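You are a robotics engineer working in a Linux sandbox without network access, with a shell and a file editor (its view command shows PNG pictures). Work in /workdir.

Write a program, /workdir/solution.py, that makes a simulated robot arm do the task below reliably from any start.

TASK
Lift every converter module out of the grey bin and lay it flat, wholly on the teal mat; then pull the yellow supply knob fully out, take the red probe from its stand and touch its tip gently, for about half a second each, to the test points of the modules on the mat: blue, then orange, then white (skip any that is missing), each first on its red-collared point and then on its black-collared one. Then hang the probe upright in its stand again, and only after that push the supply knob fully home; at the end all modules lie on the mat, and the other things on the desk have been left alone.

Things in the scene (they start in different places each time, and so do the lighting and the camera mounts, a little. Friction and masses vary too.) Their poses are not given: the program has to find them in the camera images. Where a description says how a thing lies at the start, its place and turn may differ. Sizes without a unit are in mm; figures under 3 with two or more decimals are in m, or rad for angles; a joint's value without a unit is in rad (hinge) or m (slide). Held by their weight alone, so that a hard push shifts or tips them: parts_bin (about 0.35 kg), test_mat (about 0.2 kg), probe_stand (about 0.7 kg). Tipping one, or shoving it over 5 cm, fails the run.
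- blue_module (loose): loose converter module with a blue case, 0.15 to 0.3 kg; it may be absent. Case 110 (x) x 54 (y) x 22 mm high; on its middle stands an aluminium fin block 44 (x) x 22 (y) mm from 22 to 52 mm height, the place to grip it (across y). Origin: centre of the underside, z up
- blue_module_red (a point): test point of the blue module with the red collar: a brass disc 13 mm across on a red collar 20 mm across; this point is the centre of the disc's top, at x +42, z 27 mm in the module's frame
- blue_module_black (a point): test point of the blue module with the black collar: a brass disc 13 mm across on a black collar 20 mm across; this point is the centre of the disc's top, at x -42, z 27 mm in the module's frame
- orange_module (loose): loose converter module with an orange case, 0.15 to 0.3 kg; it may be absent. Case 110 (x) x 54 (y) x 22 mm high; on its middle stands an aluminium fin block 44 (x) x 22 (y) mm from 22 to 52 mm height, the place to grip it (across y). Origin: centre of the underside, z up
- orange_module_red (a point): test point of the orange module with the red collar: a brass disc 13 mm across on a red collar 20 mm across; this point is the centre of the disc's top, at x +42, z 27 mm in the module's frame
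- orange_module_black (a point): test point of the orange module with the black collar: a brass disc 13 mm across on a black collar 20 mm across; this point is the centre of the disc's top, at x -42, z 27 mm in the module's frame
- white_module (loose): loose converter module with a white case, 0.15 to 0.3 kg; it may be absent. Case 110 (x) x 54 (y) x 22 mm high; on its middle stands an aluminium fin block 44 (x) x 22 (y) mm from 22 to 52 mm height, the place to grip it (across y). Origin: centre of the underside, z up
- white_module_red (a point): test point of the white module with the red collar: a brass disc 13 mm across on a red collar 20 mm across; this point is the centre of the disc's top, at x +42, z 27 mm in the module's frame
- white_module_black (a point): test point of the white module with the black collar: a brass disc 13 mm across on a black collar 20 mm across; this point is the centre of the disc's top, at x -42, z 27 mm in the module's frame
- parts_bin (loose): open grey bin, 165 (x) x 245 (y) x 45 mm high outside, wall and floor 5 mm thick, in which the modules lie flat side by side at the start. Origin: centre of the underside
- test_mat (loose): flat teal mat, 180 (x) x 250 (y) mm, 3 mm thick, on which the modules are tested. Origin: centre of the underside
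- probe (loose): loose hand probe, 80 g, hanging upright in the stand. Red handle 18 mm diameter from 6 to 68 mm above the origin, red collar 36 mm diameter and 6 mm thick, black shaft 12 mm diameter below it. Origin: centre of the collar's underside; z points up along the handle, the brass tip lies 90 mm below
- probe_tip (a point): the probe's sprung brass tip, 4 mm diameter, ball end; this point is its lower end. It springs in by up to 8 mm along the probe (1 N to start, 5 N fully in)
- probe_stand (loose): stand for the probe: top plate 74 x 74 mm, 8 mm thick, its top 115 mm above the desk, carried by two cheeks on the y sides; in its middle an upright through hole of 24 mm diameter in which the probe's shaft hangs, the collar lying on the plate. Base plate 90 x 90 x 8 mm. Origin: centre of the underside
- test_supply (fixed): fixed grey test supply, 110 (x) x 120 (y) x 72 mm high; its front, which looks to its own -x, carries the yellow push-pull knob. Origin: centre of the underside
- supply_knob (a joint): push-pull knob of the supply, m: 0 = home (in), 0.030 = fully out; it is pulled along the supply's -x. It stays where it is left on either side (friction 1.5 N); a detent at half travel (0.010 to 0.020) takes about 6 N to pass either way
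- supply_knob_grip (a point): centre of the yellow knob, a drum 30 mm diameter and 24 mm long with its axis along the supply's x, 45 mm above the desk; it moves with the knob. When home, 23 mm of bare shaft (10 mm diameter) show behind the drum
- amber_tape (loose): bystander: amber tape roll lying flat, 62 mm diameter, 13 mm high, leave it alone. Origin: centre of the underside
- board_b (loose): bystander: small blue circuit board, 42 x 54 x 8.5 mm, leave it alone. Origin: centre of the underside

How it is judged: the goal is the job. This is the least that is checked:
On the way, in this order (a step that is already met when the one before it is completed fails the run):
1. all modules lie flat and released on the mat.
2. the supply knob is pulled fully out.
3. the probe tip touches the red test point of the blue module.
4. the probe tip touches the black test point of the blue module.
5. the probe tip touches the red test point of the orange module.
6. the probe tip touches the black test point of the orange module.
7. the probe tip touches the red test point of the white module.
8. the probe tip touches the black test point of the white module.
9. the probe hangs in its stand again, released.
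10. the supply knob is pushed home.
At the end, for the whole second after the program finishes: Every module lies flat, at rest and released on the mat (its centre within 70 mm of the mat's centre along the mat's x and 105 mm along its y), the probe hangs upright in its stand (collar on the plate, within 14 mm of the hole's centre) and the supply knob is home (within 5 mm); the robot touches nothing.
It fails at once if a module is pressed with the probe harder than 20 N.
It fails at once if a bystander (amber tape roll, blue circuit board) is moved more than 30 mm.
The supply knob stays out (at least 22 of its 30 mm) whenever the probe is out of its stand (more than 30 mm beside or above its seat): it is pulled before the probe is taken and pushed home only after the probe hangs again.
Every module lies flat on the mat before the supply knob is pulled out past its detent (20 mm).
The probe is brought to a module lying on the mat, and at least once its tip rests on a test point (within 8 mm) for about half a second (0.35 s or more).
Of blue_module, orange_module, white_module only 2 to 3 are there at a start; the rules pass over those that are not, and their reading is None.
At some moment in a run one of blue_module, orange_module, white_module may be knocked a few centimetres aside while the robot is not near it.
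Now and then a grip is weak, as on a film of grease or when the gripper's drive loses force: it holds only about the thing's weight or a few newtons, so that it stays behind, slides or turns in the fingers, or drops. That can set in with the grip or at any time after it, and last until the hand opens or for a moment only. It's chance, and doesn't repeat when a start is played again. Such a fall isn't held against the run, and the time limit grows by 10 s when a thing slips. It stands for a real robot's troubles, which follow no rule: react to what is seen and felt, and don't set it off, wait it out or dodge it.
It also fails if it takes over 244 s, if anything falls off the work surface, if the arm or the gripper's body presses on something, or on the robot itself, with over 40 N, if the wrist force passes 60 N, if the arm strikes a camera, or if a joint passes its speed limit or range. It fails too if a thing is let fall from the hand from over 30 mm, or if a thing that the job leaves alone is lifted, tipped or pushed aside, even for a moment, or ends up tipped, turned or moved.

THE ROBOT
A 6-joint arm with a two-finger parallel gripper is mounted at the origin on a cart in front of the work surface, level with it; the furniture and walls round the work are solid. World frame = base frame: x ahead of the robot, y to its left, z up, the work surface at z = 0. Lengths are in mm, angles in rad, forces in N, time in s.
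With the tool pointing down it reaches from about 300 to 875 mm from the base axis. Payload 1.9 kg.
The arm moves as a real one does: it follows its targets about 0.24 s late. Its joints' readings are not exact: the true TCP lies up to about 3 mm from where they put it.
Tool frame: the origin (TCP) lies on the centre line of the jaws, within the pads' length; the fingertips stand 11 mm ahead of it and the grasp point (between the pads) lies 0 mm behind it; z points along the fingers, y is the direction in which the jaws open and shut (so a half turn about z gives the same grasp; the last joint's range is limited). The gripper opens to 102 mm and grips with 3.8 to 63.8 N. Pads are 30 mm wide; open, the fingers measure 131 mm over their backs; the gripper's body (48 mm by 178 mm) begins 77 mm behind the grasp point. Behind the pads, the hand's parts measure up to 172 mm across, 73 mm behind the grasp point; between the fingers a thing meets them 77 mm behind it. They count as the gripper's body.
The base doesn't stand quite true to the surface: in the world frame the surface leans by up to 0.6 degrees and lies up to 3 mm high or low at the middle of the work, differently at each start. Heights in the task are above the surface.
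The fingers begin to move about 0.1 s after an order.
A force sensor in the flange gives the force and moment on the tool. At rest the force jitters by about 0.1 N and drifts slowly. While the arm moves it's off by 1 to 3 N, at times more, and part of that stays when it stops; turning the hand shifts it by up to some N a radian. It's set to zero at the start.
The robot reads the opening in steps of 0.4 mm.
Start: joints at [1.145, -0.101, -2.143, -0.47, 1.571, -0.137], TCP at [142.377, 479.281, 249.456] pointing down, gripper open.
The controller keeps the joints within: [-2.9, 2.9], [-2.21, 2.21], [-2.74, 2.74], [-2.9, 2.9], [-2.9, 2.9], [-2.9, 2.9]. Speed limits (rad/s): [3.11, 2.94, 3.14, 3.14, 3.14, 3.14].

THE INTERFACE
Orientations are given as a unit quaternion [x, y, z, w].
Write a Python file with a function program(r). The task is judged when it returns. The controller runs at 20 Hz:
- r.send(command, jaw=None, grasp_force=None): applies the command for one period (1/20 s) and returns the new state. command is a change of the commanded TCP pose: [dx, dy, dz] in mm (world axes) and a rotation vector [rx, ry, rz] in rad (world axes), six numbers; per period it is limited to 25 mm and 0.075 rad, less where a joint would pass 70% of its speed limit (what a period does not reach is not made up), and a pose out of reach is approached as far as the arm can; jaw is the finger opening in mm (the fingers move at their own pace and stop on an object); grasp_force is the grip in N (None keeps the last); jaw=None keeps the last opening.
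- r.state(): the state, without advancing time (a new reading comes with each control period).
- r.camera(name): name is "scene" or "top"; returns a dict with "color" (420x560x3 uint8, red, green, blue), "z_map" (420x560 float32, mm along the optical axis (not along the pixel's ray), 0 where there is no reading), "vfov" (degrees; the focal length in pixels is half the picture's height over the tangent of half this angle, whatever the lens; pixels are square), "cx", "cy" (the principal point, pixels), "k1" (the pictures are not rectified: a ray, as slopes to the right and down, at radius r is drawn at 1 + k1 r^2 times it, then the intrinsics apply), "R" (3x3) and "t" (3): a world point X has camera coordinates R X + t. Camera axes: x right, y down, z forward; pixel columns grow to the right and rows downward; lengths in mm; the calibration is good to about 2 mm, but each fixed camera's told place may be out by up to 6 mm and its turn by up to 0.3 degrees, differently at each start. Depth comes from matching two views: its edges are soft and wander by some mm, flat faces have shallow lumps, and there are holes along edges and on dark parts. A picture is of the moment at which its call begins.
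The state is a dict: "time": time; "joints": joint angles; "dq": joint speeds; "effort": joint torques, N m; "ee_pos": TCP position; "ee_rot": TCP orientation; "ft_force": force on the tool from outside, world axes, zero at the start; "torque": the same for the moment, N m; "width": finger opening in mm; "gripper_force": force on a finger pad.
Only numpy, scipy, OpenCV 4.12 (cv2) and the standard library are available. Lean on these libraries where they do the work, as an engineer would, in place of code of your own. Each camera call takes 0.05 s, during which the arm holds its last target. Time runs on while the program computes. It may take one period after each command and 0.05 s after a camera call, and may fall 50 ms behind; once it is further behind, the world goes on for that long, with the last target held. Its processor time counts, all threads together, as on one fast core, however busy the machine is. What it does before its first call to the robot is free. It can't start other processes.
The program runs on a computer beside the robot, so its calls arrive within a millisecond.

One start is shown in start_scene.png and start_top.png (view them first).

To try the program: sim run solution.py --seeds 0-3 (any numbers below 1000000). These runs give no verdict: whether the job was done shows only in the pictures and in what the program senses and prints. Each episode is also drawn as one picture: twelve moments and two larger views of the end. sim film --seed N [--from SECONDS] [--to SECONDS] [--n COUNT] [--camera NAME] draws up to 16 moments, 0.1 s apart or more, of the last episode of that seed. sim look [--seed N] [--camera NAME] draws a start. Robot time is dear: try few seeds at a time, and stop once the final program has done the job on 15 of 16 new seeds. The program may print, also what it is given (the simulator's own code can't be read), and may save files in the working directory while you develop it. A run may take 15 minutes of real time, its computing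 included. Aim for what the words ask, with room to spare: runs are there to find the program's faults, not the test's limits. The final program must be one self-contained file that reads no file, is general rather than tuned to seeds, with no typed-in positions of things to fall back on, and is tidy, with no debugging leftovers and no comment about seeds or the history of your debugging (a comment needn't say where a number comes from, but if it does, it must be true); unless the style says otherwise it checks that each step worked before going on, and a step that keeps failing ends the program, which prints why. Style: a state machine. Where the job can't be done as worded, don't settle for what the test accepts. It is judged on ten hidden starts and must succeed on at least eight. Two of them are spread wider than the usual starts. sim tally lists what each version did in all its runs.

View /workdir/start_scene.png

View /workdir/start_top.png

```bash
cd /workdir; ls -la; sim --help; sim run --help; sim look --help; sim film --help; nproc; python3 -V
```

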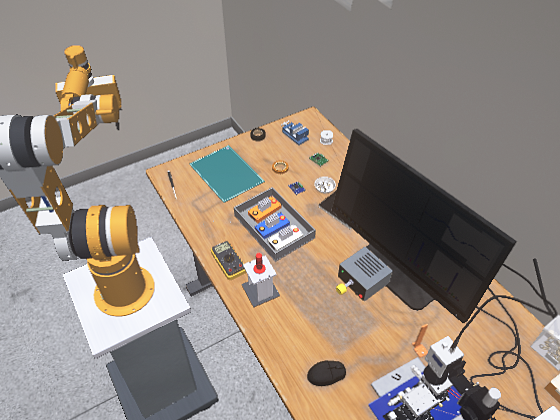

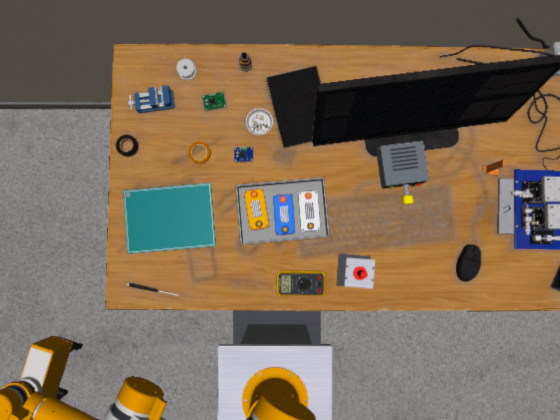

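```text
total 688
drwxr-xr-x  3 agent agent   4096 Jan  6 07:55 .
drwxr-xr-x 23 root  root    4096 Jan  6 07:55 ..
drwxr-xr-x  2 agent agent   4096 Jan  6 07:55 pics
-rw-r--r--  1 agent agent 362569 Jan  1  1970 start_scene.png
-rw-r--r--  1 agent agent 326614 Jan  1  1970 start_top.png
usage: sim [-h] {run,look,film,tally} ...

positional arguments:
  {run,look,film,tally}

options:
  -h, --help            show this help message and exit
usage: sim run [-h] [--seeds SEEDS] [--film] program

positional arguments:
  program

options:
  -h, --help     show this help message and exit
  --seeds SEEDS
  --film
usage: sim look [-h] [--seed SEED] [--camera CAMERA]

options:
  -h, --help       show this help message and exit
  --seed SEED
  --camera CAMERA
usage: sim film [-h] [--seed SEED] [--from START] [--to STOP] [--n N]
                [--camera CAMERA]

options:
  -h, --help       show this help message and exit
  --seed SEED
  --from START
  --to STOP
  --n N
  --camera CAMERA
4
Python 3.13.15
```

```bash
cd /workdir; mkdir -p data; cat > cap.py <<'E'
import numpy as np, pickle, os, time
def program(r):
    s=r.state(); 
    d={'state':s}
    for n in ('top','scene'):
        d[n]=[r.camera(n) for _ in range(4)]
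    k=len(os.listdir('data'))
    print(k,s)
    print({a:b for a,b in d['top'][0].items() if a not in('color','z_map')})
    print({a:b for a,b in d['scene'][0].items() if a not in('color','z_map')})
    pickle.dump(d,open('data/c%d.pkl'%k,'wb'))
E
time sim run cap.py --seeds 0-1; ls data pics; sim tally; time sim look --seed 5 --camera top
```

```text
seed 0: ran (1.7 s)
  peaks (forces smoothed over 0.04 s; joint_speed as a share of its limit): {'wrist_N': 0.01, 'joint_speed': 0.0}
  printed:
    1 {'time': 0.0, 'joints': array([ 1.1449721 , -0.10091094, -2.14335992, -0.46978809,  1.57080126,
           -0.13707224]), 'dq': array([ 0.00098535, -0.00052935, -0.00203028,  0.00031449, -0.00164487,
           -0.00019376]), 'effort': array([ 4.91270127e-04, -1.58753768e+01,  1.92475101e+01, -4.49321674e+00,
           -4.83035314e-03,  1.69312120e-03]), 'ee_pos': array([142.20295712, 478.86417356, 248.73112647]), 'ee_rot': array([ 8.01484554e-01,  5.98014750e-01, -8.17576220e-04,  4.48027622e-04]), 'ft_force': array([0., 0., 0.]), 'torque': array([-6.07075705e-05, -8.54174912e-04,  5.16699287e-04]), 'gripper_force': 0.0, 'width': 102.029}
    {'vfov': 45.28732181191346, 'cx': 284.48133591228554, 'cy': 212.9420933897932, 'k1': -0.04494343547408287, 'R': array([[ 0.00268379, -0.99998847, -0.00398091],
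           [-0.99770237, -0.00240812, -0.0677066 ],
           [ 0.06769623,  0.00415347, -0.99769733]]), 't': array([ -11.62645348,  542.15207132, 1375.09754851])}
    {'vfov': 43.916753925316435, 'cx': 274.48508845644426, 'cy': 205.17230400063016, 'k1': 0.02841112717694671, 'R': array([[ 0.85623798, -0.51592124, -0.02611115],
           [-0.40021799, -0.63055742, -0.66499843],
           [ 0.32662224,  0.57984706, -0.74638817]]), 't': array([-452.74837635,  244.15595719, 1621.17221831])}
seed 1: ran (1.7 s)
  peaks (forces smoothed over 0.04 s; joint_speed as a share of its limit): {'wrist_N': 0.02, 'joint_speed': 0.0}
  printed:
    0 {'time': 0.0, 'joints': array([ 1.14501011, -0.10088594, -2.14341057, -0.46981868,  1.57081281,
           -0.1369831 ]), 'dq': array([-0.00021669,  0.0004386 , -0.00168648,  0.00016255,  0.0018335 ,
            0.00210036]), 'effort': array([-1.44873684e-01, -1.56392302e+01,  1.93274770e+01, -4.50354069e+00,
           -5.37301879e-03,  3.92111519e-03]), 'ee_pos': array([142.17664086, 478.85808151, 248.69832769]), 'ee_rot': array([ 8.01499831e-01,  5.97994238e-01, -8.40060674e-04,  4.53901511e-04]), 'ft_force': array([0., 0., 0.]), 'torque': array([0.00990037, 0.00659987, 0.00373057]), 'gripper_force': 0.0, 'width': 102.029}
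    {'vfov': 45.28732181191346, 'cx': 284.48133591228554, 'cy': 212.9420933897932, 'k1': -0.04494343547408287, 'R': array([[-0.01925218, -0.99979392,  0.00643952],
           [-0.99920103,  0.01901435, -0.03515323],
           [ 0.03502354, -0.00711115, -0.99936119]]), 't': array([ -18.3020088 ,  508.24225672, 1384.71463231])}
    {'vfov': 43.916753925316435, 'cx': 274.48508845644426, 'cy': 205.17230400063016, 'k1': 0.02841112717694671, 'R': array([[ 0.86091704, -0.50866529, -0.00902592],
           [-0.38628258, -0.64203281, -0.66225346],
           [ 0.33107041,  0.57363184, -0.74922553]]), 't': array([-478.178109  ,  263.87669546, 1602.28691619])}
2 run
data:
c0.pkl
c1.pkl

pics:
version 1, cap.py: 2 runs, on seeds 0-1; peak wrist force 0 N, highest fall 0 mm, largest shift of a thing to be left alone 0 mm
The program as it stands hasn't run.
picture: /workdir/pics/look_1.png

real	0m8.250s
user	0m0.022s
sys	0m0.013s

real	0m2.561s
user	0m0.024s
sys	0m0.013s
```

```bash
cd /workdir; mv data/c0.pkl data/t.pkl; mv data/c1.pkl data/s0.pkl; mv data/t.pkl data/s1.pkl; cat > cap.py <<'E'
import numpy as np, pickle
def program(r):
    d={'state':r.state()}
    for n in ('top','scene'):
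        d[n]=[r.camera(n) for _ in range(4)]
    k='%.3f'%d['top'][0]['t'][2]
    print(k)
    pickle.dump(d,open('data/k%s.pkl'%k,'wb'))
E
sim run cap.py --seeds 2-15 > cap.log; python3 - <<'E'
import re,os
t=open('cap.log').read()
for s,k in re.findall(r'seed (\d+):.*?printed:\s+([\d.]+)',t,re.S): os.rename(f'data/k{k}.pkl',f'data/s{s}.pkl')
import pickle,cv2,numpy as np
for n in('top','scene'):
  for h in (0,1):
    ims=[pickle.load(open(f'data/s{s}.pkl','rb'))[n][0]['color'][:,:,::-1] for s in range(h*8,h*8+8)]
    ims.append(ims[0]*0)
    cv2.imwrite(f'{n}{h}.png',np.vstack([np.hstack(ims[i*3:i*3+3]) for i in range(3)]))
E
ls data pics
```

View /workdir/top0.png

View /workdir/top1.png

View /workdir/scene0.png

```text
data:
s0.pkl
s1.pkl
s10.pkl
s11.pkl
s12.pkl
s13.pkl
s14.pkl
s15.pkl
s2.pkl
s3.pkl
s4.pkl
s5.pkl
s6.pkl
s7.pkl
s8.pkl
s9.pkl

pics:
look_1.png
```

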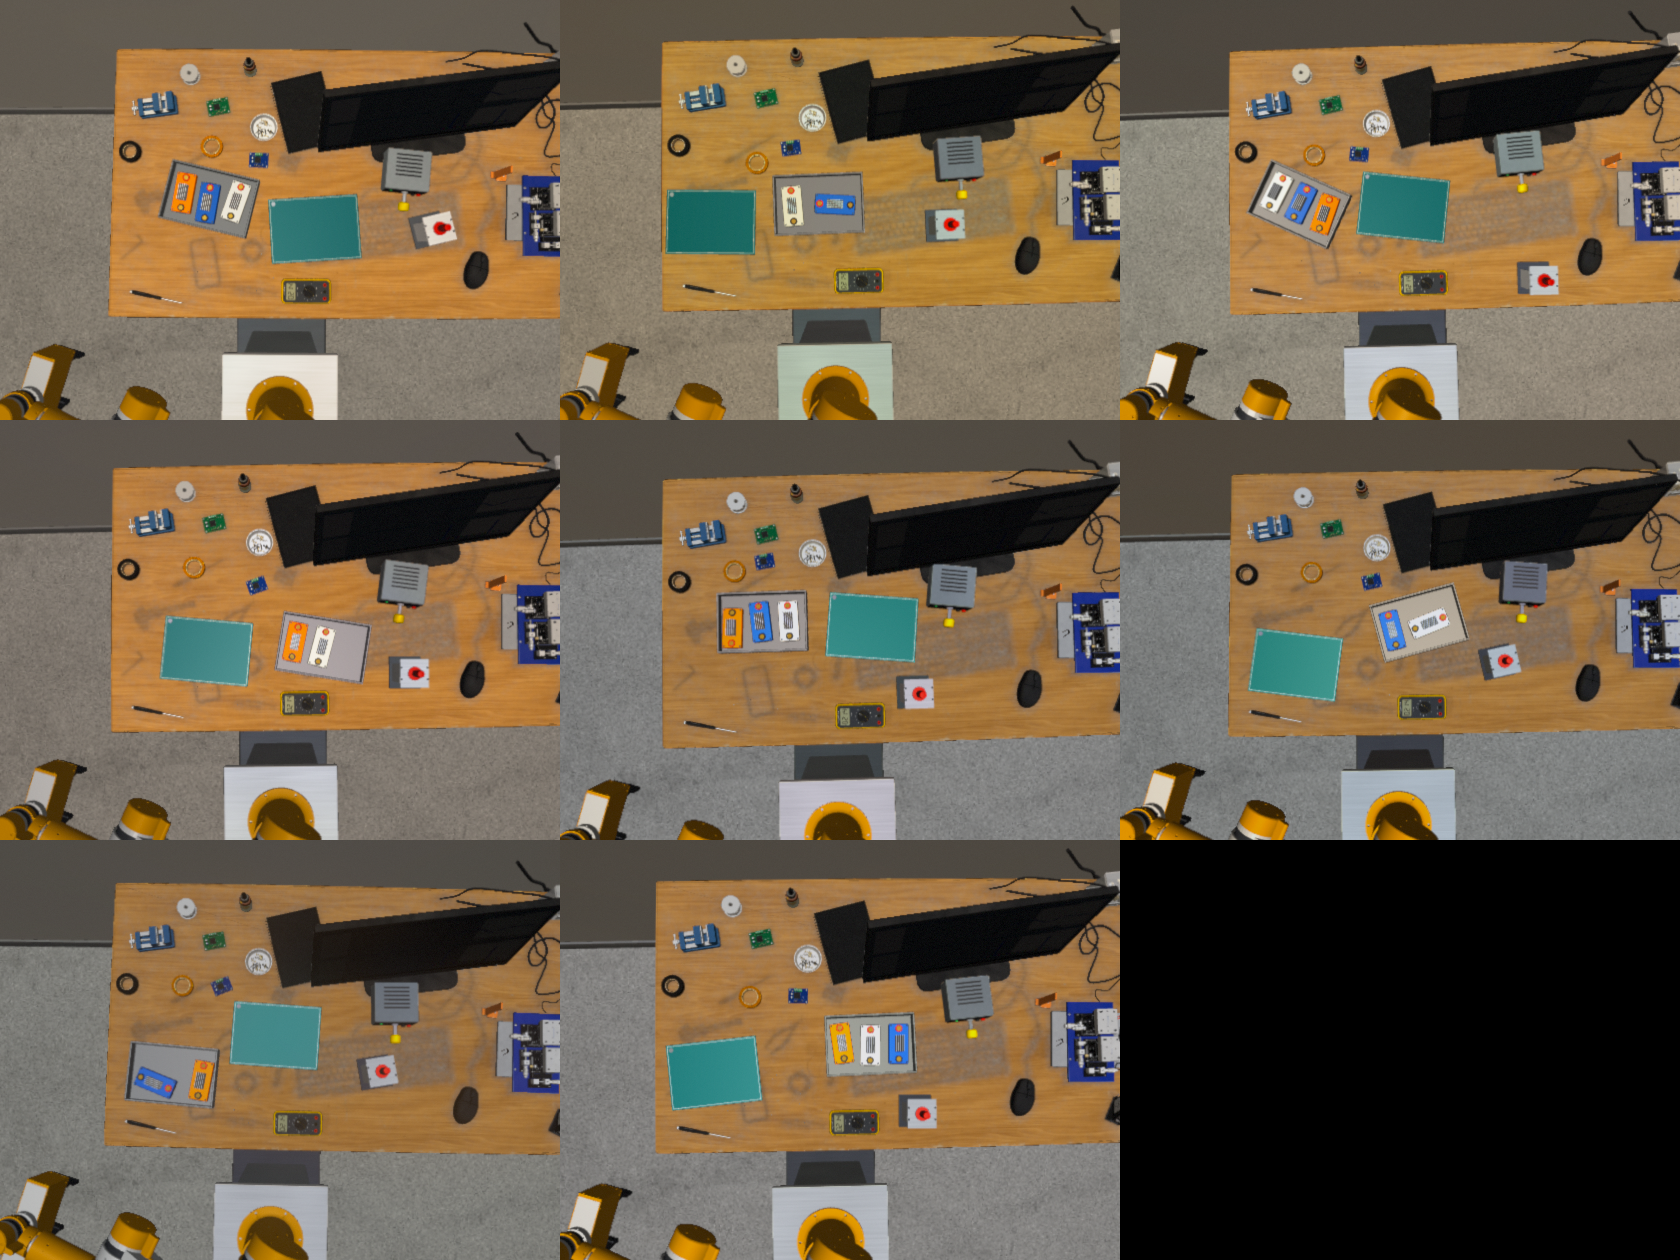

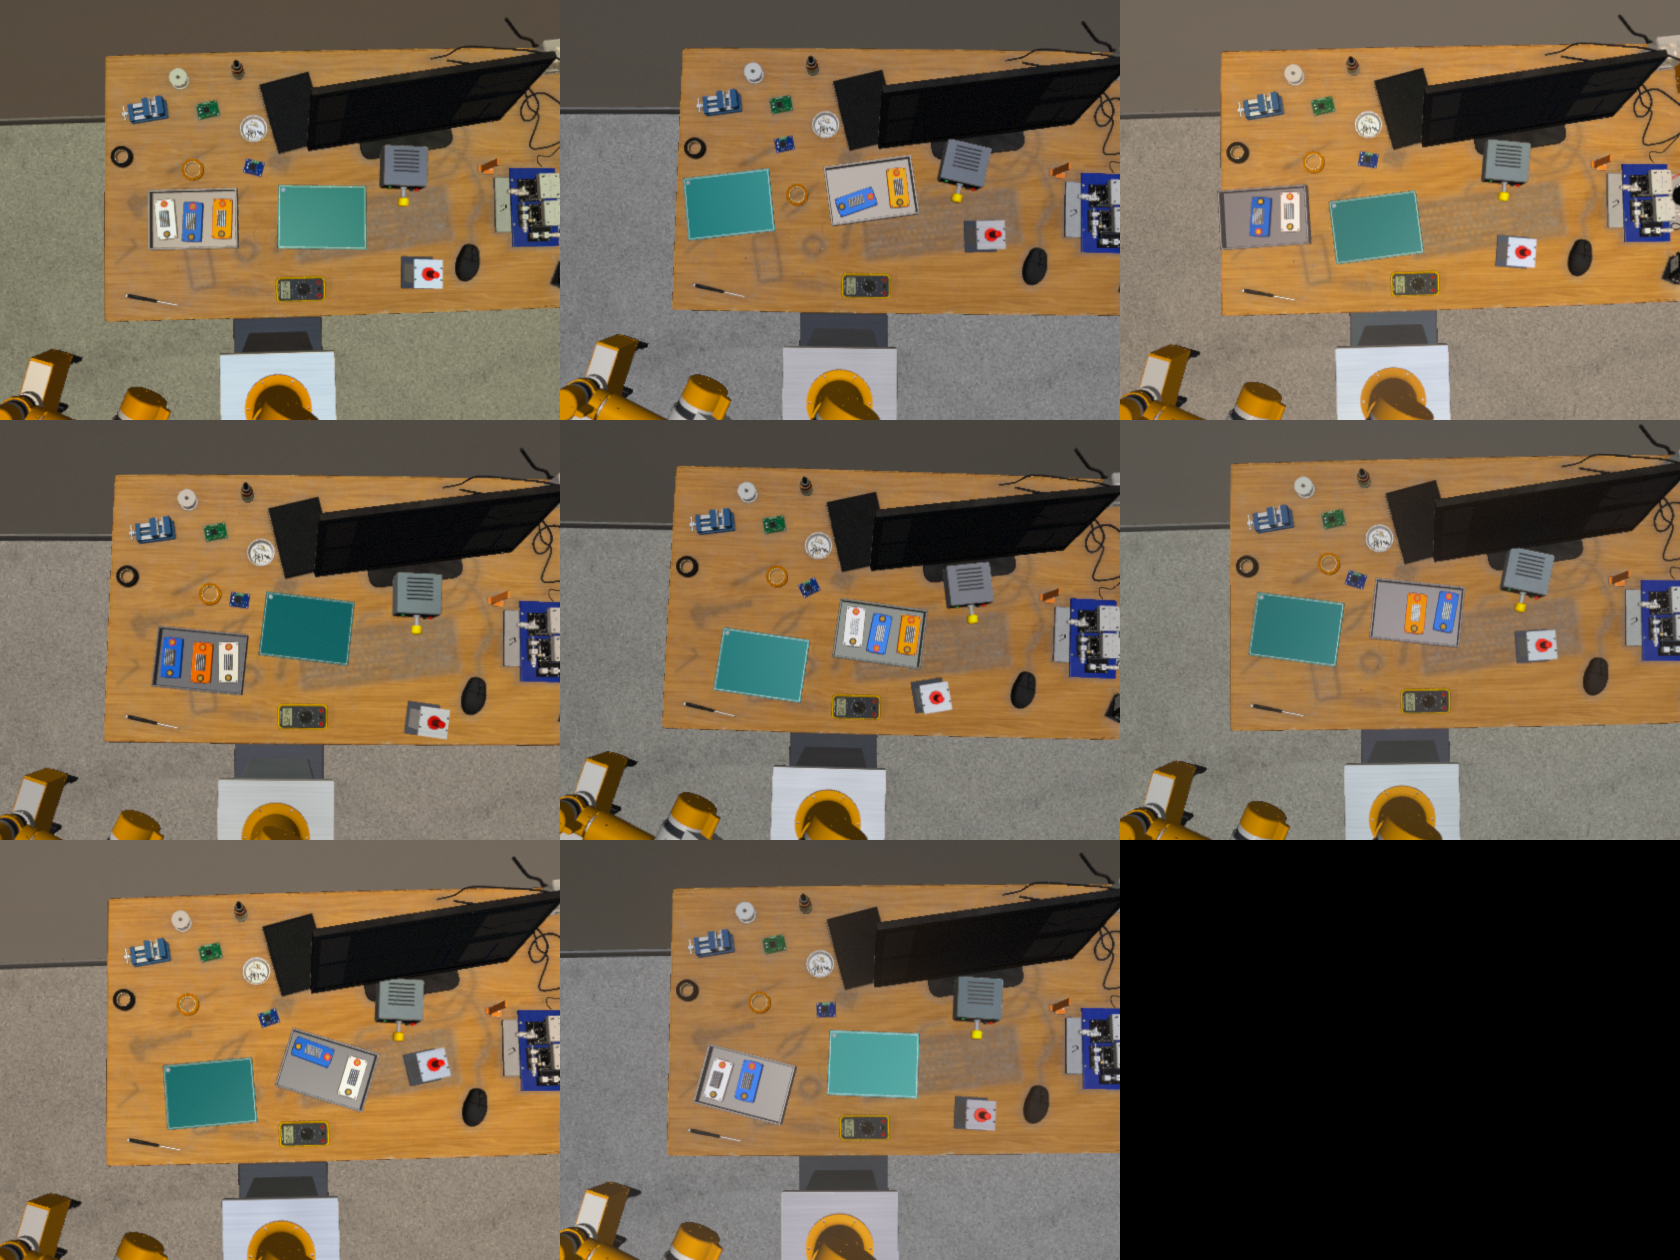

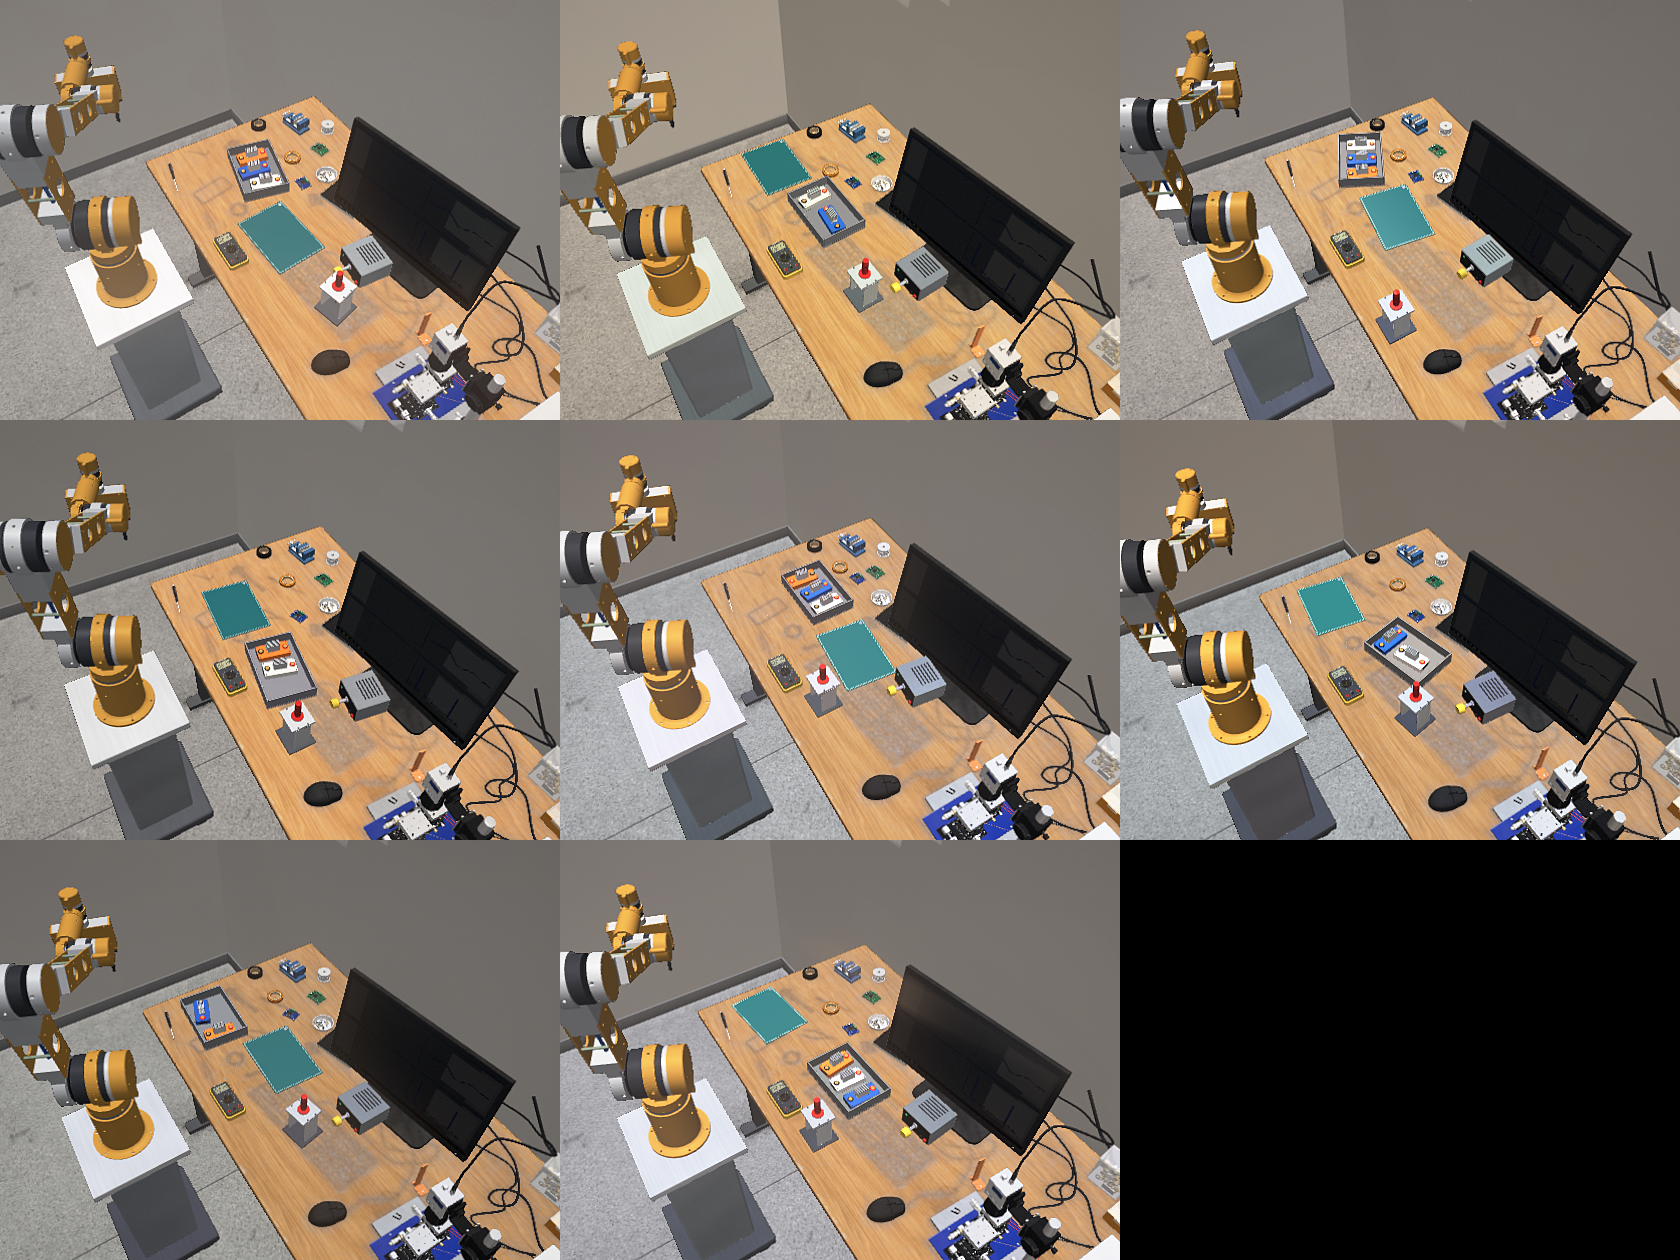

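```bash
cd /workdir; cat > lib0.py <<'E'
import pickle,cv2,numpy as np
def load(s): return pickle.load(open(f'data/s{s}.pkl','rb'))
def cloud(c,z=None):
    z=c['z_map'] if z is None else z
    f=210/np.tan(np.radians(c['vfov'])/2)
    u,v=np.meshgrid(np.arange(560),np.arange(420))
    xd=(u-c['cx'])/f; yd=(v-c['cy'])/f
    x,y=xd,yd
    for _ in range(5):
        k=1+c['k1']*(x*x+y*y); x=xd/k;y=yd/k
    P=np.dstack([x*z,y*z,z])
    W=(P-c['t'])@c['R']
    W[z==0]=np.nan
    return W
E
python3 - <<'E'
from lib0 import *
rows=[]
for s in (0,7):
    d=load(s); c=d['top'][0]
    W=cloud(c)
    zs=np.array([k['z_map'] for k in d['top']]); ok=(zs>0).all(0)
    print(np.median(zs.std(0)[ok]), np.array([k['color'] for k in d['top']]).astype(float).std(0).mean())
    h=cv2.applyColorMap(np.clip((np.nan_to_num(W[...,2],nan=-10)+10)*1.8,0,255).astype('u1'),cv2.COLORMAP_TURBO)
    h[np.isnan(W[...,2])]=0
    sl=np.s_[130:300,100:480] if s==0 else np.s_[130:300,90:470]
    rows+=[cv2.resize(a[sl],None,fx=4,fy=4,interpolation=cv2.INTER_NEAREST) for a in (c['color'][...,::-1],h)]
    cv2.imwrite(f'v{s}.png',np.vstack(rows[-2:]))
    print(-c['R'].T@c['t'], -d['scene'][0]['R'].T@d['scene'][0]['t'])
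E
```

View /workdir/v0.png

View /workdir/v7.png

```text
3.0418193 0.7393848563932949
[ 447.8486832   -16.03218243 1408.59214709] [  -44.134933   -1019.66010603  1360.56530934]
3.0208597 0.7562680300745793
[ 441.5546813   -20.00342862 1398.05537361] [  -63.92537022 -1016.47492231  1352.26272949]
```

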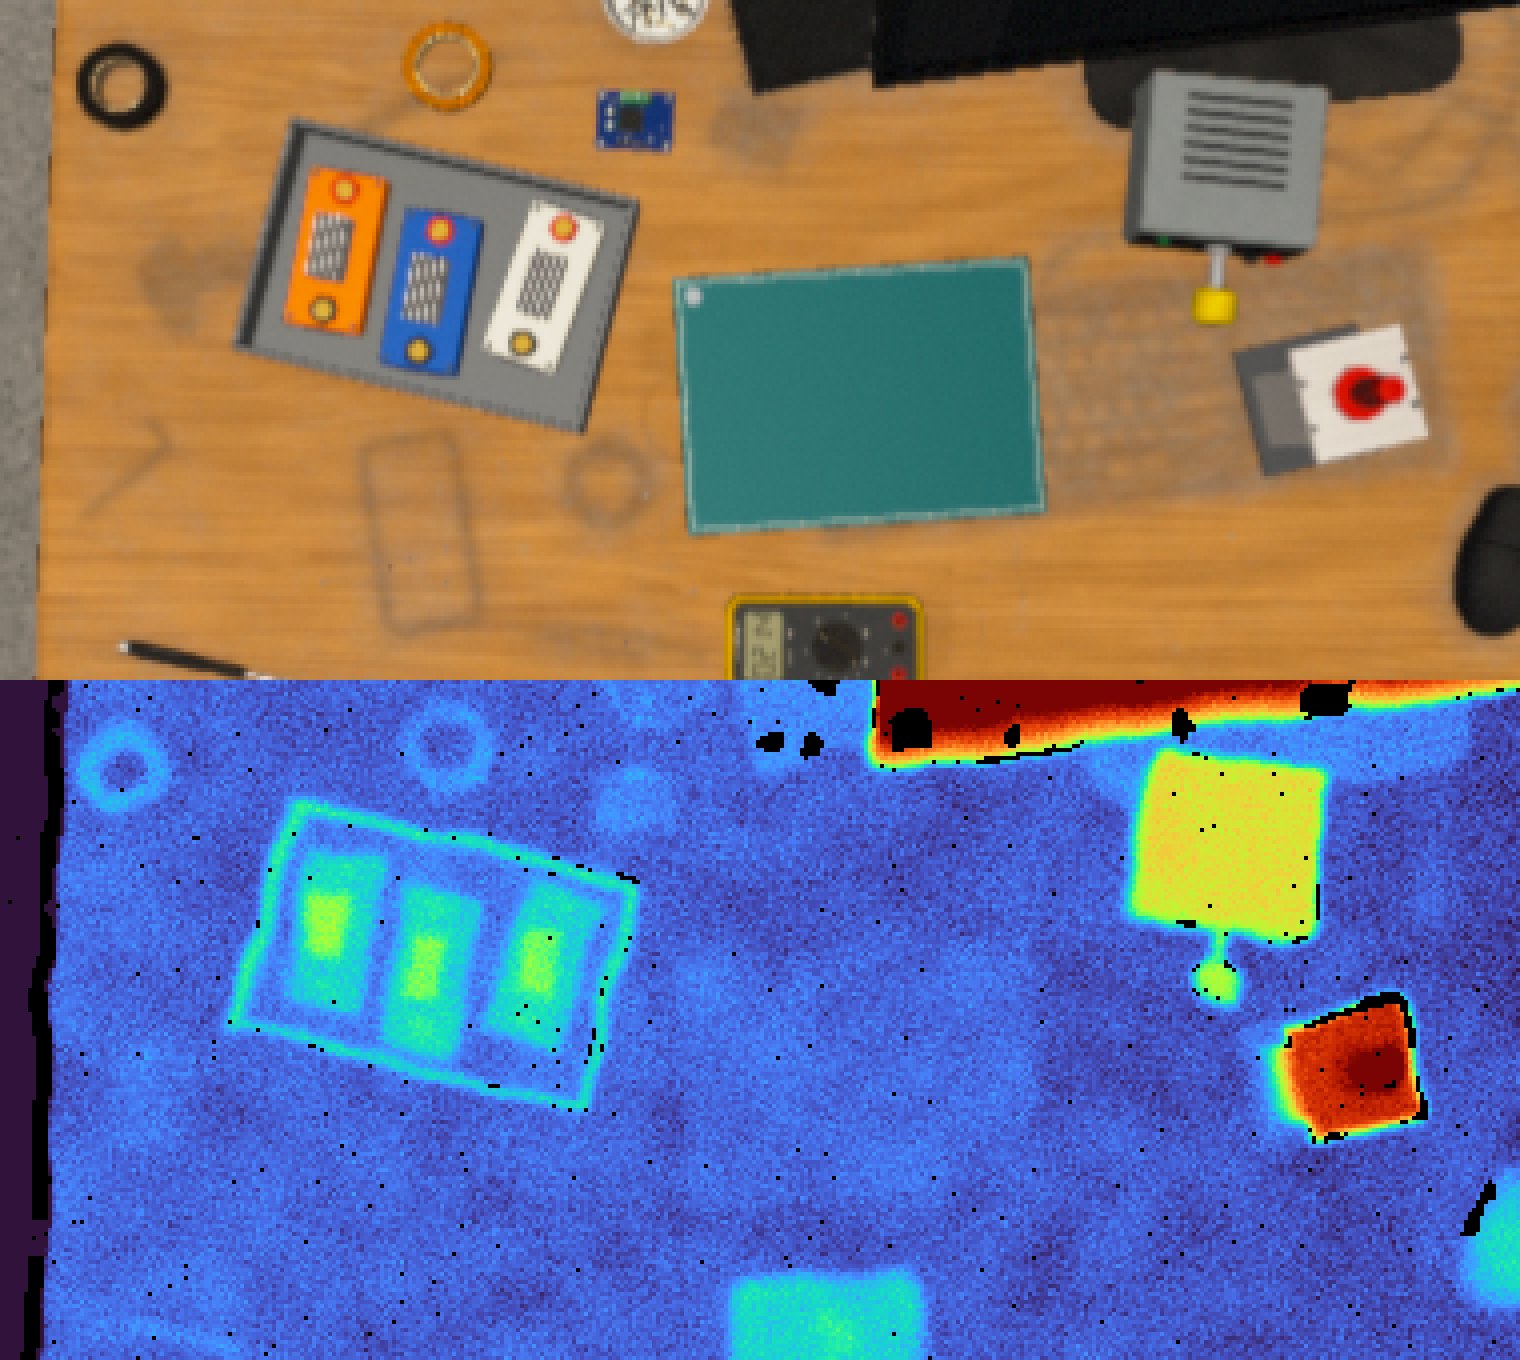

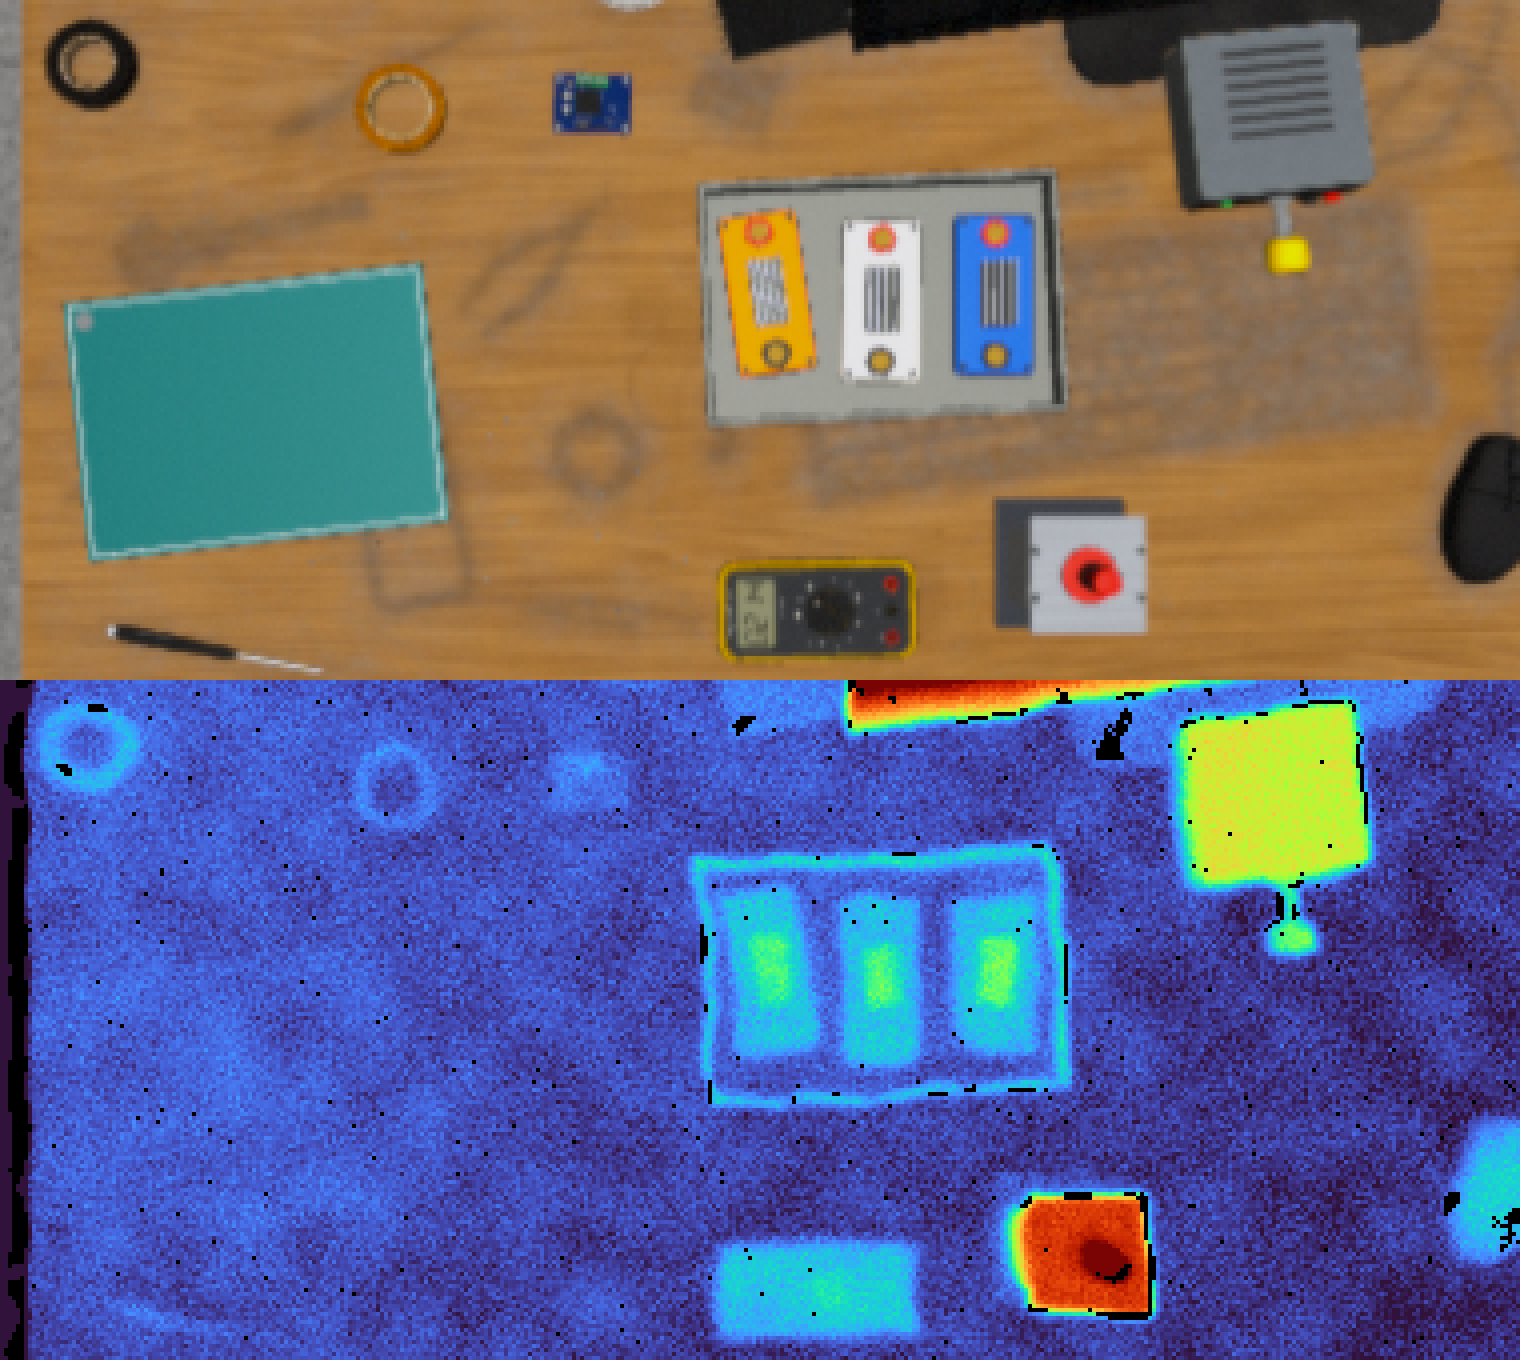

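```bash
cd /workdir; cat > exp1.py <<'E'
import numpy as np, pickle
from scipy.spatial.transform import Rotation as Rot
def down(yaw,pitch=0): return Rot.from_euler('z',yaw)*Rot.from_euler('y',-pitch)*Rot.from_euler('x',np.pi)
def program(r):
    s=r.state(); P=np.array(s['ee_pos']); R=Rot.from_quat(s['ee_rot']); log=[]; shots=[]
    def go(p,Q,jaw=None):
        nonlocal P,R
        p=np.array(p,float); d=p-P; w=(Q*R.inv()).as_rotvec()
        n=int(max(np.linalg.norm(d)/400,np.linalg.norm(w)/1.2,0.25)*1.5*20)+1
        t=np.linspace(0,1,n+1); u=np.diff(t*t*(3-2*t))
        for k in list(u)+[0]*14:
            P=P+d*k; R=Rot.from_rotvec(w*k)*R
            st=r.send(np.r_[d*k,w*k],jaw); log.append((P.copy(),R.as_quat(),st))
        shots.append((r.state(),r.camera('top'),r.camera('scene')))
        print(np.round(st['ee_pos']-P,2),np.round(st['joints'],2),np.round(st['ft_force'],2),st['width'],st['gripper_force'])
    go([450,350,150],down(0.5))
    go([450,350,150],down(2.0))
    go([450,0,150],down(0),0)
    go([450,0,150],down(1.57),60)
    go([500,0,150],down(0,0.8),60)
    go([580,0,180],down(0,1.57),60)
    go([580,0,180],down(0,1.57),0)
    go([450,0,250],down(0,0),102)
    go([450,-300,250],down(0,0))
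    pickle.dump((log,shots),open('data/exp1.pkl','wb'))
E
sim run exp1.py --seeds 3; python3 - <<'E'
import pickle,cv2,numpy as np
log,shots=pickle.load(open('data/exp1.pkl','rb'))
for j,n in((1,'a'),(2,'b')):
    ims=[s[j]['color'][...,::-1] for s in shots]
    cv2.imwrite(n+'.png',np.vstack([np.hstack(ims[i*3:i*3+3]) for i in range(3)]))
E
ls pics
```

View /workdir/a.png

View /workdir/b.png

```text
seed 3: stopped at 14.78 s: the arm or the gripper's body pressed on something with over 40 N (arm forearm on multimeter_c3) (14.78 s)
  peaks (forces smoothed over 0.04 s; joint_speed as a share of its limit): {'wrist_N': 7.16, 'joint_speed': 0.5}
  printed:
    [-0.21  0.79  1.06] [ 0.54  0.28 -2.07 -0.77  1.57  0.04] [ 0.39 -1.49 -1.19] 102.029 0.0
    [0.26 0.44 0.79] [ 0.54  0.28 -2.06 -0.77  1.57 -1.46] [-1.56 -0.12 -0.22] 102.029 0.0
    [0.21 0.65 0.76] [-0.15 -0.03 -2.42 -0.83  1.57 -0.15] [ 0.29 -1.56 -0.89] 0.397 0.0
    [0.17 0.42 0.72] [-0.15 -0.03 -2.42 -0.82  1.57 -1.72] [-0.49 -0.16 -1.04] 59.947 0.0
    [0.24 0.3  0.99] [-0.2   0.91 -2.51 -2.65  1.72 -0.14] [-0.49 -1.49 -0.14] 59.947 0.0
seed 3 drawn, picture: /workdir/pics/film_17_3.png
1 run
film_17_3.png
look_1.png
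Traceback (most recent call last):
  File "<stdin>", line 2, in <module>
FileNotFoundError: [Errno 2] No such file or directory: 'data/exp1.pkl'
```

```text
The path /workdir/a.png does not exist. Please provide a valid path.
```

```text
The path /workdir/b.png does not exist. Please provide a valid path.
```

View /workdir/pics/film_17_3.png

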